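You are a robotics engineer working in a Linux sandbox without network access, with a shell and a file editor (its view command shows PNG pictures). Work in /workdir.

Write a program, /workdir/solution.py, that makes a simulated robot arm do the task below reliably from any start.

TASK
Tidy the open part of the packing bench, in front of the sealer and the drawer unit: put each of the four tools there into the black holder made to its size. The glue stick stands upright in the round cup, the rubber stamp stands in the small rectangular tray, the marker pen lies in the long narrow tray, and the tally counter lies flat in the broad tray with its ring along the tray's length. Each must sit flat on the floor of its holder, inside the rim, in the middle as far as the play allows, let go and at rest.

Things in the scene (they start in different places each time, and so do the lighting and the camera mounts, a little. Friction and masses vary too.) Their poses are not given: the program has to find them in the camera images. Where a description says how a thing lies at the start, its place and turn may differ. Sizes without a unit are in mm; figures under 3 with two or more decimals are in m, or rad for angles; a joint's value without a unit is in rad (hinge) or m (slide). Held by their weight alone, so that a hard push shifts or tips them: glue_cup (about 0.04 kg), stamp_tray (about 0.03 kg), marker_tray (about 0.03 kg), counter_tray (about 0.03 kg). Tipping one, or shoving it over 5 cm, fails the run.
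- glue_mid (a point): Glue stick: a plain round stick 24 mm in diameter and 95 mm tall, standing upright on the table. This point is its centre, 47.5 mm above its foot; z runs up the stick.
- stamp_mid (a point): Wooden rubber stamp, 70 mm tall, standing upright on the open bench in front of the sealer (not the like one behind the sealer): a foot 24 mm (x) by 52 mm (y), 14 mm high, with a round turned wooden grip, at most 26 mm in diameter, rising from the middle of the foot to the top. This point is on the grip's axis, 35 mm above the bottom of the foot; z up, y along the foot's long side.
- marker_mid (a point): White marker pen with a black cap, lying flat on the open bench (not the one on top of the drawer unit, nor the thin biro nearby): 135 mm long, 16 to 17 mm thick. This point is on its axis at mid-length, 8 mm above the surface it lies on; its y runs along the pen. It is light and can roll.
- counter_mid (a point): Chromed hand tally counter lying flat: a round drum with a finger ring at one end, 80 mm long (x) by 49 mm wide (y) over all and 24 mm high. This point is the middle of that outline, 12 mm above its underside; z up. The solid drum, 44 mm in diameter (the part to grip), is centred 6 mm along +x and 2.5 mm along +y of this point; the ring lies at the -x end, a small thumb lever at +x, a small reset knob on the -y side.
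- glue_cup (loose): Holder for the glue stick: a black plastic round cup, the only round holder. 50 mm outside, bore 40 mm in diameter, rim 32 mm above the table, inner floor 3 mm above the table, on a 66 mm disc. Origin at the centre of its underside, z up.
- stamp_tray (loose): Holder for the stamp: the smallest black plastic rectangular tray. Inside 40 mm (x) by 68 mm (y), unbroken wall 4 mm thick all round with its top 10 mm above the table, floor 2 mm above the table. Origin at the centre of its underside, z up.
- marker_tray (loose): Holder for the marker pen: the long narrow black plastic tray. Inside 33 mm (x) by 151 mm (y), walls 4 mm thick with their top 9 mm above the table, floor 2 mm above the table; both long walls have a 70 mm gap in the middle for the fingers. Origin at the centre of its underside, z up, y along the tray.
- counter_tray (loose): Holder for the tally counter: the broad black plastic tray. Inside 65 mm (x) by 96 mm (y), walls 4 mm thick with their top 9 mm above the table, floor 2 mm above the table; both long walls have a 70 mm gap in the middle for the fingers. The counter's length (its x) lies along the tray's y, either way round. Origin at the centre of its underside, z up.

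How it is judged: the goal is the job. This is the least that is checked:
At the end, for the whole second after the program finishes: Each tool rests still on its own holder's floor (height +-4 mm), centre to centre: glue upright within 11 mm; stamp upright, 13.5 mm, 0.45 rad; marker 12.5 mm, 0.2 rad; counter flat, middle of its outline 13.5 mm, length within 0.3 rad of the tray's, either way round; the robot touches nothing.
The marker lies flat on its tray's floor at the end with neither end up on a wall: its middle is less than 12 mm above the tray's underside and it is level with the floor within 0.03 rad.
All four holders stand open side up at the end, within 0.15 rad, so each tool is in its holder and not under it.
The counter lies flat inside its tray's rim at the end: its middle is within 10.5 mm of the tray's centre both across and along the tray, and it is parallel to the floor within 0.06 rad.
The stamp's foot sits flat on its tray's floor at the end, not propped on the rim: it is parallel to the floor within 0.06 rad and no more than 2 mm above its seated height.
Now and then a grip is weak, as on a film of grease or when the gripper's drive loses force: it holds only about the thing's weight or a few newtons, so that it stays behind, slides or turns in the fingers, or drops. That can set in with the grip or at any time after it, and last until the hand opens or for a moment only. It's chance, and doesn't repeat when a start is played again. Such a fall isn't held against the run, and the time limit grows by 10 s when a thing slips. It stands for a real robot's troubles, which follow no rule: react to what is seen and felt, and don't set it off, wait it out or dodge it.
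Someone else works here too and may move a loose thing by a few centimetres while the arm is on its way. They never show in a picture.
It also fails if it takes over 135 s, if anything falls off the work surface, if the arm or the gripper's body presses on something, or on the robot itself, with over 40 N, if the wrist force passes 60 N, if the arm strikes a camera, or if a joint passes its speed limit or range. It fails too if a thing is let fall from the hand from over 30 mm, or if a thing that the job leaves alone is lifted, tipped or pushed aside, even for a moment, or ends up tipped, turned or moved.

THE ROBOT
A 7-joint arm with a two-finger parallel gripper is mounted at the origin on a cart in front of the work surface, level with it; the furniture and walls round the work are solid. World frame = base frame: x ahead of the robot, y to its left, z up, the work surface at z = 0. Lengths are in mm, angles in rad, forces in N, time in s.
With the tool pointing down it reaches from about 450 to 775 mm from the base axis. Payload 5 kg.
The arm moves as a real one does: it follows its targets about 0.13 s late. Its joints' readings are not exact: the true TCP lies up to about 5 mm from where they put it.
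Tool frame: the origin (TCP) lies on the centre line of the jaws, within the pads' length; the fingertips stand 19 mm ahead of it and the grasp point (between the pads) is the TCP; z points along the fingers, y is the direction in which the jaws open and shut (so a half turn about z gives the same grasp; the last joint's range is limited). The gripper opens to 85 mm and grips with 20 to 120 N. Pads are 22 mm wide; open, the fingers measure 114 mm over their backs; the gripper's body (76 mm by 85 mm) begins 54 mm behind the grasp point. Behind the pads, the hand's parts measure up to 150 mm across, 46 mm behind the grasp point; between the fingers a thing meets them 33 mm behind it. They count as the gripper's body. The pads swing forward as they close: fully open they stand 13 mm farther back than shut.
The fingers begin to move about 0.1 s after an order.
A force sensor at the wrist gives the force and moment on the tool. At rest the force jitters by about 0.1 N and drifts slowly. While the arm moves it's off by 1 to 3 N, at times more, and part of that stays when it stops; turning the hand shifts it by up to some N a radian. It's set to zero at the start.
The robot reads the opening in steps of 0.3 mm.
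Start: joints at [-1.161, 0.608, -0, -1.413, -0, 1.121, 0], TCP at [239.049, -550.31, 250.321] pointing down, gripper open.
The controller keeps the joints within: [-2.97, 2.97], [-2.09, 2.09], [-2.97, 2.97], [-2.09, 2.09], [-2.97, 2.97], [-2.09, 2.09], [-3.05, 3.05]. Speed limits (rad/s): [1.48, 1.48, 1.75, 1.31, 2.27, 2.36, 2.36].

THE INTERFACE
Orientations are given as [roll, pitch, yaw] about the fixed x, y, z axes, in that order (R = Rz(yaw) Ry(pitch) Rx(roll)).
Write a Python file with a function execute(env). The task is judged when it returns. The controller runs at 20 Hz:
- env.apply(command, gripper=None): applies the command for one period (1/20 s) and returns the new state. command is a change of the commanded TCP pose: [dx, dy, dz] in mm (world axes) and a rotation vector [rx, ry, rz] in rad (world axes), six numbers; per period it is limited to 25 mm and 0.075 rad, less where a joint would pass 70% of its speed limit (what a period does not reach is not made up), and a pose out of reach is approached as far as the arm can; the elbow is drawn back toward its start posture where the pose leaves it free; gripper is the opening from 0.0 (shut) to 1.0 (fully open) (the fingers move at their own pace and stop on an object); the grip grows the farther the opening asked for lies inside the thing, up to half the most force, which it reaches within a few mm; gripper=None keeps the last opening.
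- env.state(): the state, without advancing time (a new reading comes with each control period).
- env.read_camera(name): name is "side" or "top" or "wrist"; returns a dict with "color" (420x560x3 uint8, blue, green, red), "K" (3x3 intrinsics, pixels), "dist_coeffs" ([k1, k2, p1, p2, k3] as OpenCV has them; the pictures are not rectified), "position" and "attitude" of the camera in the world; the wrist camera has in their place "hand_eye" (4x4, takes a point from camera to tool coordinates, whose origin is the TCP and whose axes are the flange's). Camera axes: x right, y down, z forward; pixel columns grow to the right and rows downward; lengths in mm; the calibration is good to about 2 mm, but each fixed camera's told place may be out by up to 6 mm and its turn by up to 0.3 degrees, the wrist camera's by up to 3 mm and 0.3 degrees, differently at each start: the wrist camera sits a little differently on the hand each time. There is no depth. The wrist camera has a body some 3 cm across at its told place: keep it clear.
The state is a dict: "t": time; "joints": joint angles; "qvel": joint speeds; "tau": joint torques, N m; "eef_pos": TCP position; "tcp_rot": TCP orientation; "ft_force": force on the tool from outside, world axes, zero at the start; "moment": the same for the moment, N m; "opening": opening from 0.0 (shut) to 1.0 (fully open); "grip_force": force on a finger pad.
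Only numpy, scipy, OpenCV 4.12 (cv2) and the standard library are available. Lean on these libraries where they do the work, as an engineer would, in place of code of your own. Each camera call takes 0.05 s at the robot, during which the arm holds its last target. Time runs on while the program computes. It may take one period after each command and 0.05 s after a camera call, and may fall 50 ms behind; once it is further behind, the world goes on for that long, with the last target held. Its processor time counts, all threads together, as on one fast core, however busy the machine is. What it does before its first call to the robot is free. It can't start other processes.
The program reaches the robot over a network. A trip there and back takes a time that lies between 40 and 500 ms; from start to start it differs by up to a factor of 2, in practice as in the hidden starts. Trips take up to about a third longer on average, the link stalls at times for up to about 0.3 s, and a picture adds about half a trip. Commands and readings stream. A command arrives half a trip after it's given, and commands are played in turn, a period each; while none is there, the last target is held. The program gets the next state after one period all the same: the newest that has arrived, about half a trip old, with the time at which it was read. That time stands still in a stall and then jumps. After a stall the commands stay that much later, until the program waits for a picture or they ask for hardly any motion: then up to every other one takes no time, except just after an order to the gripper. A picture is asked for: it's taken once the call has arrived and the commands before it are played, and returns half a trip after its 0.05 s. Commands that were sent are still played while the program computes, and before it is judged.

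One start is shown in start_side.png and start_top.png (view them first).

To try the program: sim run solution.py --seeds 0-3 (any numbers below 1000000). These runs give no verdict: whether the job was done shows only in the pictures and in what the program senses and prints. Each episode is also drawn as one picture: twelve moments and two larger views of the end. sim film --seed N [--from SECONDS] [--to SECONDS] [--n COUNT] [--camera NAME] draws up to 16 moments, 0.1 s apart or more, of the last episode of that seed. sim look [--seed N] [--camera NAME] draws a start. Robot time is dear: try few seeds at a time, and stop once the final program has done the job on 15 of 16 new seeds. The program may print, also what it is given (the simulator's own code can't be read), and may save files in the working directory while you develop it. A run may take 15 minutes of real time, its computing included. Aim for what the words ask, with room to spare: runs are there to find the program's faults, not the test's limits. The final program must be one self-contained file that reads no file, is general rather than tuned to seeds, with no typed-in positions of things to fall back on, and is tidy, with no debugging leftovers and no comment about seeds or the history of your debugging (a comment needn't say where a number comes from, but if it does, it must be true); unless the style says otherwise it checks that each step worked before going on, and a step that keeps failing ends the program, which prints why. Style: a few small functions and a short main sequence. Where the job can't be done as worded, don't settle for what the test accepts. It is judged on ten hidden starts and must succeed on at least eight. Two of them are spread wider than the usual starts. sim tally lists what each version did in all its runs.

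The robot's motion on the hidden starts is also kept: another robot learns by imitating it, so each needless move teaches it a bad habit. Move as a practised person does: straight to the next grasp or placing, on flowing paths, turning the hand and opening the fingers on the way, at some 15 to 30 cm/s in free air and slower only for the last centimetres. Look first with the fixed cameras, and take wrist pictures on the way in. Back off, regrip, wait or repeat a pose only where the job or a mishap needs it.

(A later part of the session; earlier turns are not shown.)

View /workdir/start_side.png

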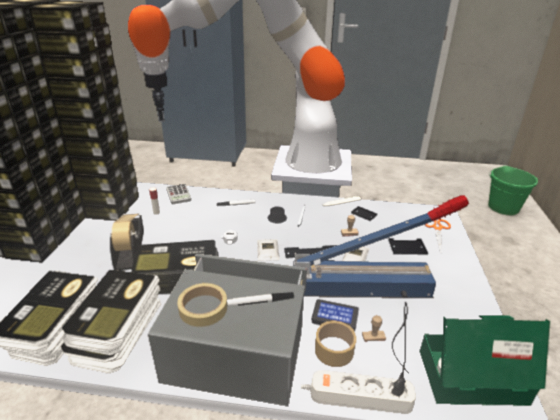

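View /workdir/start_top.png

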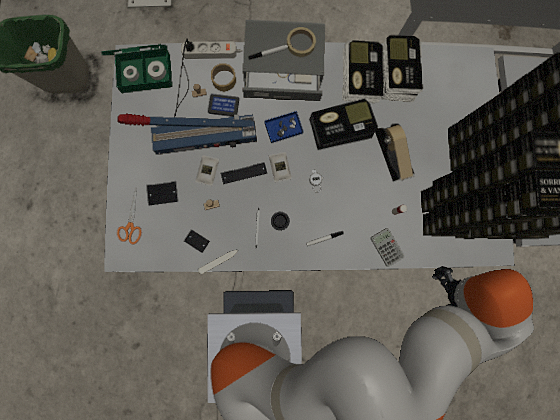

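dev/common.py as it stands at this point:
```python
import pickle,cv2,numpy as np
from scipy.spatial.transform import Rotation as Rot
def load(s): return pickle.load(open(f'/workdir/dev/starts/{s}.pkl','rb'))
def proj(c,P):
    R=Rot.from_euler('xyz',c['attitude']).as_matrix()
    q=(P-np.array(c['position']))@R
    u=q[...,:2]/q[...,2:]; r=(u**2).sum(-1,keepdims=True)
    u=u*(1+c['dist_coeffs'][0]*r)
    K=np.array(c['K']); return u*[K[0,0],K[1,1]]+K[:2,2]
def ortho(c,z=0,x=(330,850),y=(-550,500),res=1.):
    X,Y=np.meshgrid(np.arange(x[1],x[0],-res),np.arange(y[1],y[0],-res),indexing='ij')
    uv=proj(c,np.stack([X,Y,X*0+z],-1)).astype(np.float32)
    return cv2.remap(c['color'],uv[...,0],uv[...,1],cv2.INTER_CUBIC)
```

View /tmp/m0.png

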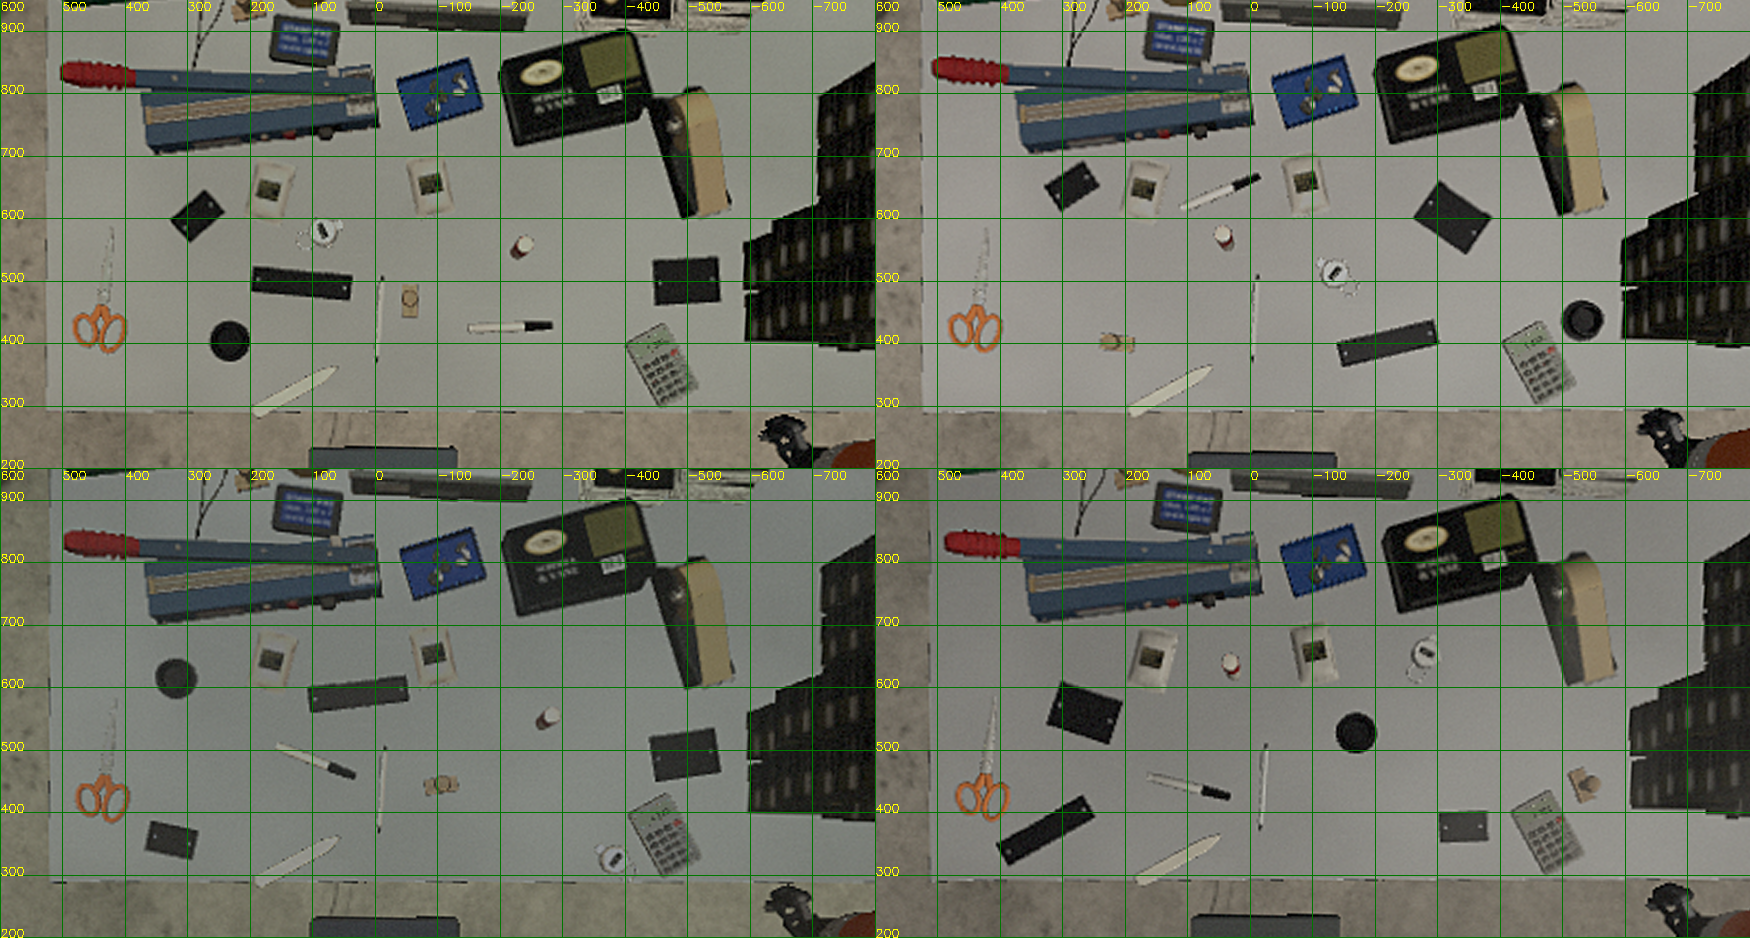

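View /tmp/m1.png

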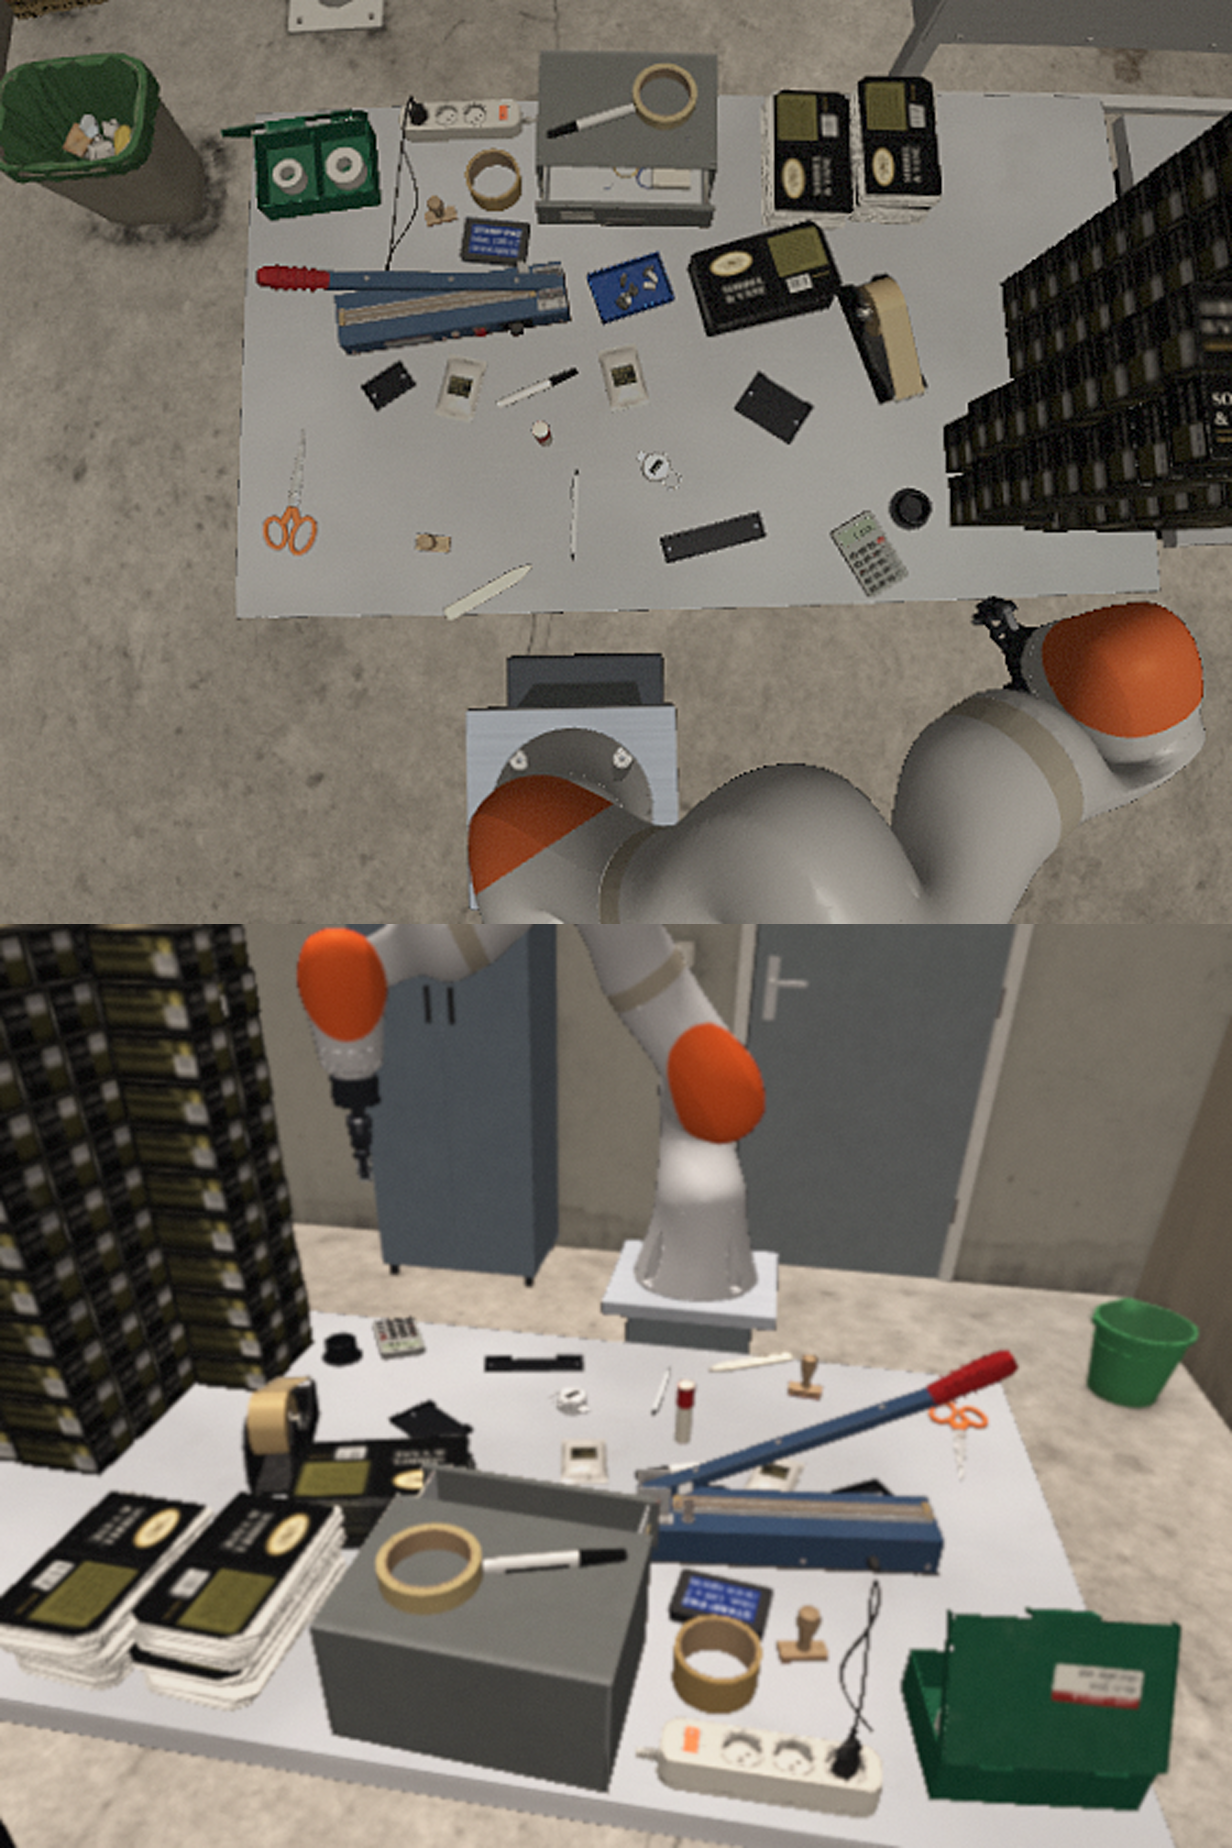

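```bash
cd /workdir; cat > dev/explore.py <<'E'
import pickle, numpy as np
from scipy.spatial.transform import Rotation as Rot
def execute(env):
    s=env.state(); p=np.array(s['eef_pos']); yaw=[s['tcp_rot'][2]]; log=[]; pics=[]
    def go(q,y,g=None):
        nonlocal p
        q=np.array(q,float); a=np.array([np.hypot(*p[:2]),np.arctan2(p[1],p[0]),p[2],yaw[0]]); b=np.array([np.hypot(*q[:2]),np.arctan2(q[1],q[0]),q[2],y])
        n=int(max(np.linalg.norm(q-p)/160,abs(y-yaw[0])/0.8,0.5)*20)
        for i in range(1,n+1):
            u=i/n; u=u*u*(3-2*u); c=a+(b-a)*u; w=np.array([c[0]*np.cos(c[1]),c[0]*np.sin(c[1]),c[2]])
            s=env.apply([*(w-p),0,0,c[3]-yaw[0]],g); p=w; yaw[0]=c[3]; log.append((p.copy(),yaw[0],s))
    def pic(tag,cam='wrist'):
        s0=env.state(); c=env.read_camera(cam); pics.append((tag,c,s0,env.state()))
    def wait(n,g=None):
        for i in range(n): log.append((p.copy(),yaw[0],env.apply([0]*6,g)))
    pic('start')
    go((400,-380,200),-0.8); pic('mid')
    go((581,-340,150),-0.5); pic('glue_moving'); wait(8); pic('glue')
    go((627,-304,130),0.3); wait(5); pic('marker')
    go((507,-222,125),0.3); wait(5); pic('stamp')
    go((402,-189,110),0.); wait(5); pic('cup')
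    go((687,44,130),1.57); go((687,44,70),1.57); wait(5); pic('counter'); pic('top','top'); pic('side','side')
    go((621,317,120),1.57); wait(5); pic('ctray')
    go((434,229,90),1.1); wait(5); pic('mtray')
    for g in (.75,.55,.3,.0):
        wait(10,g); pic('g%.2f'%g)
    go((360,331,80),0.8,1.); wait(5); pic('stray')
    pickle.dump((log,pics),open('/workdir/dev/explore.pkl','wb'))
E
time sim run dev/explore.py --seeds 0; cd dev; python3 -c "
from common import *
log,pics=pickle.load(open('explore.pkl','rb'))
im=[]
for t,c,a,b in pics:
  i=c['color'].copy(); cv2.putText(i,t,(5,20),0,.6,(0,255,255),2); im.append(i); print(t,a['t'],b['t'],a['eef_pos'].round(1),b['eef_pos'].round(1),b['opening'])
im+=[im[0]*0]*9
cv2.imwrite('/tmp/m0.png',np.vstack([np.hstack(im[i:i+3]) for i in range(0,9,3)]))
cv2.imwrite('/tmp/m1.png',np.vstack([np.hstack(im[i:i+3]) for i in range(9,18,3)]))
for p,y,s in log[:60]: print(p.round(1),round(y,3),round(s['t'],3),s['eef_pos'].round(1),s['ft_force'].round(1),s['joints'].round(2))
"
```

View /tmp/m0.png

View /tmp/m1.png

```text
seed 0: ran (20.47 s)
  peaks (forces smoothed over 0.04 s; joint_speed as a share of its limit): {'wrist_N': 2.48, 'joint_speed': 0.68}
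seed 0 drawn, picture: /workdir/pics/film_25_0.png
1 run
start 0.0 0.1333 [ 239.1 -550.3  250.3] [ 239.1 -550.3  250.3] 1.001592505854801
mid 1.575 1.8083 [ 388.5 -398.2  204.8] [ 399.1 -381.5  200.4] 1.001592505854801
glue_moving 2.9583 3.1333 [ 563.6 -346.5  154.8] [ 578.8 -340.7  150.5] 1.001592505854801
glue 3.5333 3.7167 [ 581. -340.  150.] [ 581. -340.  150.] 1.001592505854801
marker 4.9667 5.1583 [ 626.8 -304.1  130. ] [ 627. -304.  130.] 1.001592505854801
stamp 6.3083 6.4917 [ 507.8 -222.5  125.1] [ 507. -222.  125.] 1.001592505854801
cup 7.4 7.575 [ 403.  -189.3  110.2] [ 402.1 -189.   110. ] 1.001592505854801
counter 10.6167 10.8583 [686.8  44.   72.4] [687.   44.   70.1] 1.001592505854801
top 10.8583 11.025 [687.   44.   70.1] [687.   44.1  70. ] 1.001592505854801
side 11.025 11.175 [687.   44.1  70. ] [687.  44.  70.] 1.001592505854801
ctray 13.1833 13.375 [621.2 316.6 119.9] [621. 317. 120.] 1.001592505854801
mtray 14.925 15.0917 [434.6 229.3  90.1] [434. 229.  90.] 1.001592505854801
g0.75 15.5833 15.775 [434. 229.  90.] [434. 229.  90.] 0.7511943793911007
g0.55 16.275 16.525 [434. 229.  90.] [434. 229.  90.] 0.5494847775175644
g0.30 17.025 17.2083 [434. 229.  90.] [434. 229.  90.] 0.29908665105386417
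g0.00 17.7083 17.8833 [434. 229.  90.] [434. 229.  90.] 0.0
stray 18.8833 19.1333 [361.4 329.5  80.2] [360. 331.  80.] 1.001592505854801
[ 239.8 -549.8  250.1] -1.16 0.183 [ 239.  -550.3  250.3] [0.1 0.1 0. ] [-1.16  0.61 -0.   -1.41  0.    1.12  0.  ]
[ 241.8 -548.4  249.6] -1.156 0.233 [ 239.1 -550.3  250.3] [-0. -0. -0.] [-1.16  0.61  0.   -1.41 -0.    1.12 -0.  ]
[ 245.  -546.1  248.8] -1.15 0.267 [ 239.1 -550.3  250.3] [-0.1 -0.3  0. ] [-1.16  0.61  0.   -1.41 -0.    1.12  0.  ]
[ 249.4 -543.   247.7] -1.142 0.333 [ 239.5 -550.   250.2] [-0.9 -0.6  0.2] [-1.16  0.61  0.   -1.41 -0.    1.12  0.  ]
[ 254.7 -539.   246.4] -1.133 0.392 [ 240.5 -549.3  249.9] [-0.2  0.1  0.3] [-1.16  0.61  0.   -1.41 -0.    1.12  0.  ]
[ 260.9 -534.4  244.8] -1.121 0.442 [ 241.4 -548.7  249.7] [-1.1 -0.8  0.3] [-1.16  0.61  0.   -1.42 -0.    1.12  0.  ]
[ 267.8 -529.   242.9] -1.108 0.483 [ 242.8 -547.7  249.4] [-1.1 -0.9 -0.2] [-1.15  0.61  0.   -1.42 -0.    1.12  0.  ]
[ 275.3 -523.   240.9] -1.094 0.533 [ 245.5 -545.7  248.7] [-1.3 -0.2 -0.7] [-1.15  0.61  0.   -1.42 -0.    1.11  0.  ]
[ 283.3 -516.3  238.8] -1.078 0.592 [ 250.2 -542.3  247.4] [-1.8 -0.3 -0.7] [-1.14  0.6   0.01 -1.43 -0.    1.11  0.01]
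[ 291.5 -509.2  236.5] -1.062 0.625 [ 253.6 -539.9  246.6] [-1.6 -0.6 -0.1] [-1.14  0.6   0.01 -1.43 -0.01  1.11  0.01]
[ 300.1 -501.5  234.1] -1.045 0.692 [ 261.4 -533.9  244.6] [-1.7 -0.2  0. ] [-1.12  0.6   0.01 -1.44 -0.01  1.1   0.01]
[ 308.7 -493.4  231.6] -1.027 0.717 [ 264.7 -531.4  243.7] [-1.3 -0.8 -0.3] [-1.12  0.6   0.02 -1.44 -0.01  1.1   0.01]
[ 317.3 -485.   229.1] -1.008 0.783 [ 274.3 -523.8  241.2] [-1.7 -0.1  0.3] [-1.1   0.6   0.02 -1.45 -0.01  1.09  0.02]
[ 325.9 -476.3  226.5] -0.99 0.833 [ 282.1 -517.4  239.1] [-1.8 -0.8  0.6] [-1.09  0.6   0.03 -1.46 -0.02  1.08  0.02]
[ 334.2 -467.4  223.9] -0.971 0.875 [ 288.8 -511.6  237.2] [-0.8 -0.3 -0.4] [-1.08  0.6   0.03 -1.47 -0.02  1.08  0.02]
[ 342.3 -458.4  221.3] -0.953 0.933 [ 298.6 -502.9  234.5] [-0.7 -0.7 -1.2] [-1.06  0.59  0.04 -1.48 -0.02  1.07  0.03]
[ 350.1 -449.4  218.7] -0.934 0.983 [ 307.1 -495.   232. ] [-0.8 -0.7 -0.9] [-1.04  0.59  0.04 -1.49 -0.03  1.06  0.03]
[ 357.4 -440.5  216.2] -0.916 1.033 [ 315.7 -486.7  229.5] [-0.2  0.5  0.7] [-1.03  0.59  0.05 -1.5  -0.03  1.05  0.04]
[ 364.3 -431.8  213.8] -0.899 1.075 [ 322.8 -479.5  227.4] [-0.6  0.7 -0. ] [-1.01  0.59  0.05 -1.51 -0.03  1.04  0.04]
[ 370.7 -423.4  211.5] -0.883 1.125 [ 331.1 -470.8  224.8] [-0.2  0.5 -0.1] [-1.    0.59  0.06 -1.52 -0.04  1.03  0.05]
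[ 376.5 -415.5  209.4] -0.867 1.167 [ 337.9 -463.4  222.7] [ 0.1  0.  -0.7] [-0.98  0.58  0.06 -1.53 -0.04  1.03  0.05]
[ 381.8 -408.   207.4] -0.853 1.242 [ 349.6 -450.   218.9] [-0.9  0.8 -0.2] [-0.96  0.58  0.07 -1.55 -0.04  1.01  0.06]
[ 386.4 -401.2  205.6] -0.84 1.292 [ 356.9 -441.2  216.4] [-1.1 -0.4 -0.2] [-0.94  0.58  0.07 -1.56 -0.05  1.01  0.06]
[ 390.4 -395.2  204. ] -0.828 1.333 [ 362.6 -434.   214.4] [-1.1  0.5 -0.5] [-0.93  0.58  0.08 -1.57 -0.05  1.    0.07]
[ 393.8 -390.   202.6] -0.819 1.392 [ 370.1 -424.3  211.7] [-0.1  1.2 -0.8] [-0.91  0.58  0.08 -1.58 -0.05  0.99  0.07]
[ 396.4 -385.8  201.5] -0.811 1.442 [ 375.9 -416.4  209.6] [ 0.2 -0.4 -0.3] [-0.9   0.58  0.08 -1.59 -0.06  0.98  0.07]
[ 398.4 -382.6  200.7] -0.805 1.492 [ 381.1 -409.   207.6] [ 0.3  1.  -0.2] [-0.88  0.58  0.09 -1.59 -0.06  0.98  0.08]
[ 399.6 -380.7  200.2] -0.801 1.542 [ 385.8 -402.3  205.9] [-0.4  1.1 -0.4] [-0.87  0.57  0.09 -1.6  -0.06  0.97  0.08]
[ 400. -380.  200.] -0.8 1.575 [ 388.5 -398.2  204.8] [-0.4  1.1 -0.3] [-0.86  0.57  0.09 -1.6  -0.06  0.97  0.08]
[ 401.  -380.   199.7] -0.798 1.858 [ 399.6 -380.7  200.2] [-0.2  0.  -0.4] [-0.83  0.57  0.09 -1.62 -0.06  0.95  0.09]
[ 403.8 -379.8  198.9] -0.794 1.908 [ 399.8 -380.3  200.1] [-0.3  0.1 -0.4] [-0.83  0.57  0.09 -1.62 -0.06  0.95  0.09]
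[ 408.2 -379.5  197.7] -0.786 1.958 [ 400.  -380.1  200. ] [-0.5  0.1 -0.3] [-0.83  0.57  0.09 -1.62 -0.06  0.95  0.09]
[ 414.1 -379.1  196. ] -0.776 2.008 [ 400.5 -380.   199.8] [-1.3  0.2 -0.1] [-0.83  0.57  0.09 -1.62 -0.06  0.95  0.09]
[ 421.4 -378.5  193.9] -0.764 2.05 [ 401.8 -380.   199.5] [-1.2  0.1 -0. ] [-0.82  0.58  0.09 -1.62 -0.06  0.95  0.09]
[ 429.8 -377.7  191.6] -0.749 2.108 [ 405.1 -379.8  198.6] [-1.9  0.3  0.1] [-0.82  0.58  0.09 -1.61 -0.06  0.95  0.09]
[ 439.3 -376.6  188.9] -0.734 2.15 [ 408.7 -379.6  197.6] [-2.3  0.5 -0.2] [-0.82  0.59  0.09 -1.6  -0.06  0.95  0.08]
[ 449.5 -375.2  186.1] -0.716 2.2 [ 414.2 -379.2  196. ] [-2.8  0.   0.3] [-0.81  0.6   0.09 -1.59 -0.06  0.96  0.08]
[ 460.5 -373.6  183. ] -0.698 2.25 [ 421.1 -378.7  194.1] [-1.6 -0.1  0.8] [-0.8   0.61  0.1  -1.58 -0.07  0.96  0.08]
[ 471.9 -371.6  179.9] -0.679 2.308 [ 430.6 -377.8  191.5] [-1.4  0.5  1. ] [-0.79  0.62  0.1  -1.56 -0.07  0.96  0.08]
[ 483.6 -369.3  176.6] -0.66 2.358 [ 439.8 -376.7  188.9] [-2.   0.2 -0.4] [-0.78  0.64  0.1  -1.54 -0.07  0.97  0.08]
[ 495.5 -366.7  173.4] -0.64 2.408 [ 449.9 -375.4  186.1] [-0.9 -0.2 -0.2] [-0.76  0.66  0.1  -1.52 -0.08  0.97  0.07]
[ 507.3 -363.8  170.1] -0.621 2.458 [ 460.6 -373.7  183.1] [-1.4 -0.1 -0.5] [-0.75  0.68  0.1  -1.49 -0.08  0.98  0.07]
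[ 518.8 -360.8  167. ] -0.602 2.5 [ 469.9 -372.1  180.6] [-1.5 -0.3 -0.4] [-0.74  0.69  0.11 -1.47 -0.08  0.98  0.07]
[ 529.9 -357.6  163.9] -0.584 2.558 [ 483.4 -369.5  176.9] [-1.  -0.2  0.4] [-0.72  0.72  0.11 -1.44 -0.09  0.99  0.07]
[ 540.4 -354.4  161.1] -0.566 2.608 [ 495.1 -366.9  173.7] [-0.8 -0.6 -0.4] [-0.71  0.74  0.11 -1.41 -0.09  1.    0.06]
[ 550.1 -351.3  158.4] -0.551 2.642 [ 502.7 -365.1  171.6] [ 0.2  0.2 -0.5] [-0.7   0.75  0.11 -1.4  -0.09  1.    0.06]
[ 558.8 -348.3  156.1] -0.536 2.7 [ 515.2 -361.8  168.1] [-0.9  0.5 -1.1] [-0.68  0.77  0.12 -1.37 -0.1   1.01  0.06]
[ 566.3 -345.6  154. ] -0.524 2.758 [ 527.6 -358.4  164.7] [ 0.4  1.  -1.2] [-0.67  0.79  0.12 -1.34 -0.1   1.02  0.05]
[ 572.5 -343.3  152.3] -0.514 2.808 [ 537.8 -355.3  161.9] [-0.2 -0.1 -0.7] [-0.66  0.81  0.12 -1.31 -0.1   1.03  0.05]
[ 577.1 -341.5  151.1] -0.506 2.858 [ 547.4 -352.2  159.3] [-0.3 -0.2 -0.1] [-0.64  0.83  0.12 -1.29 -0.1   1.03  0.05]
[ 580.  -340.4  150.3] -0.502 2.908 [ 556.1 -349.2  156.9] [ 0.5 -0.4 -0.6] [-0.63  0.84  0.12 -1.27 -0.1   1.04  0.04]
[ 581. -340.  150.] -0.5 2.958 [ 563.6 -346.5  154.8] [-0.1  0.4  0. ] [-0.62  0.86  0.12 -1.25 -0.11  1.05  0.04]
[ 581. -340.  150.] -0.5 3.175 [ 579.8 -340.3  150.2] [-0.5  0.  -0.6] [-0.6   0.88  0.12 -1.2  -0.1   1.06  0.03]
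[ 581. -340.  150.] -0.5 3.217 [ 580.4 -340.1  150.1] [-0.7 -0.3  0. ] [-0.6   0.89  0.12 -1.2  -0.1   1.06  0.03]
[ 581. -340.  150.] -0.5 3.275 [ 580.7 -340.   150. ] [-0.9  0.   0. ] [-0.59  0.89  0.12 -1.2  -0.1   1.06  0.03]
[ 581. -340.  150.] -0.5 3.325 [ 580.9 -340.   150. ] [-0.9 -0.2  0. ] [-0.59  0.89  0.12 -1.2  -0.1   1.06  0.03]
[ 581. -340.  150.] -0.5 3.383 [ 580.9 -340.   150. ] [-1.1 -0.1 -0.1] [-0.59  0.89  0.11 -1.2  -0.1   1.06  0.03]
[ 581. -340.  150.] -0.5 3.433 [ 581. -340.  150.] [-1.1 -0.2  0. ] [-0.59  0.89  0.11 -1.2  -0.1   1.06  0.03]
[ 581. -340.  150.] -0.5 3.475 [ 581. -340.  150.] [-1.1 -0.1  0.1] [-0.59  0.89  0.11 -1.2  -0.1   1.06  0.03]
[ 581. -340.  150.] -0.5 3.533 [ 581. -340.  150.] [-1.2  0.1  0.1] [-0.59  0.89  0.11 -1.2  -0.1   1.06  0.03]

real	0m58.911s
user	0m0.088s
sys	0m0.016s
```

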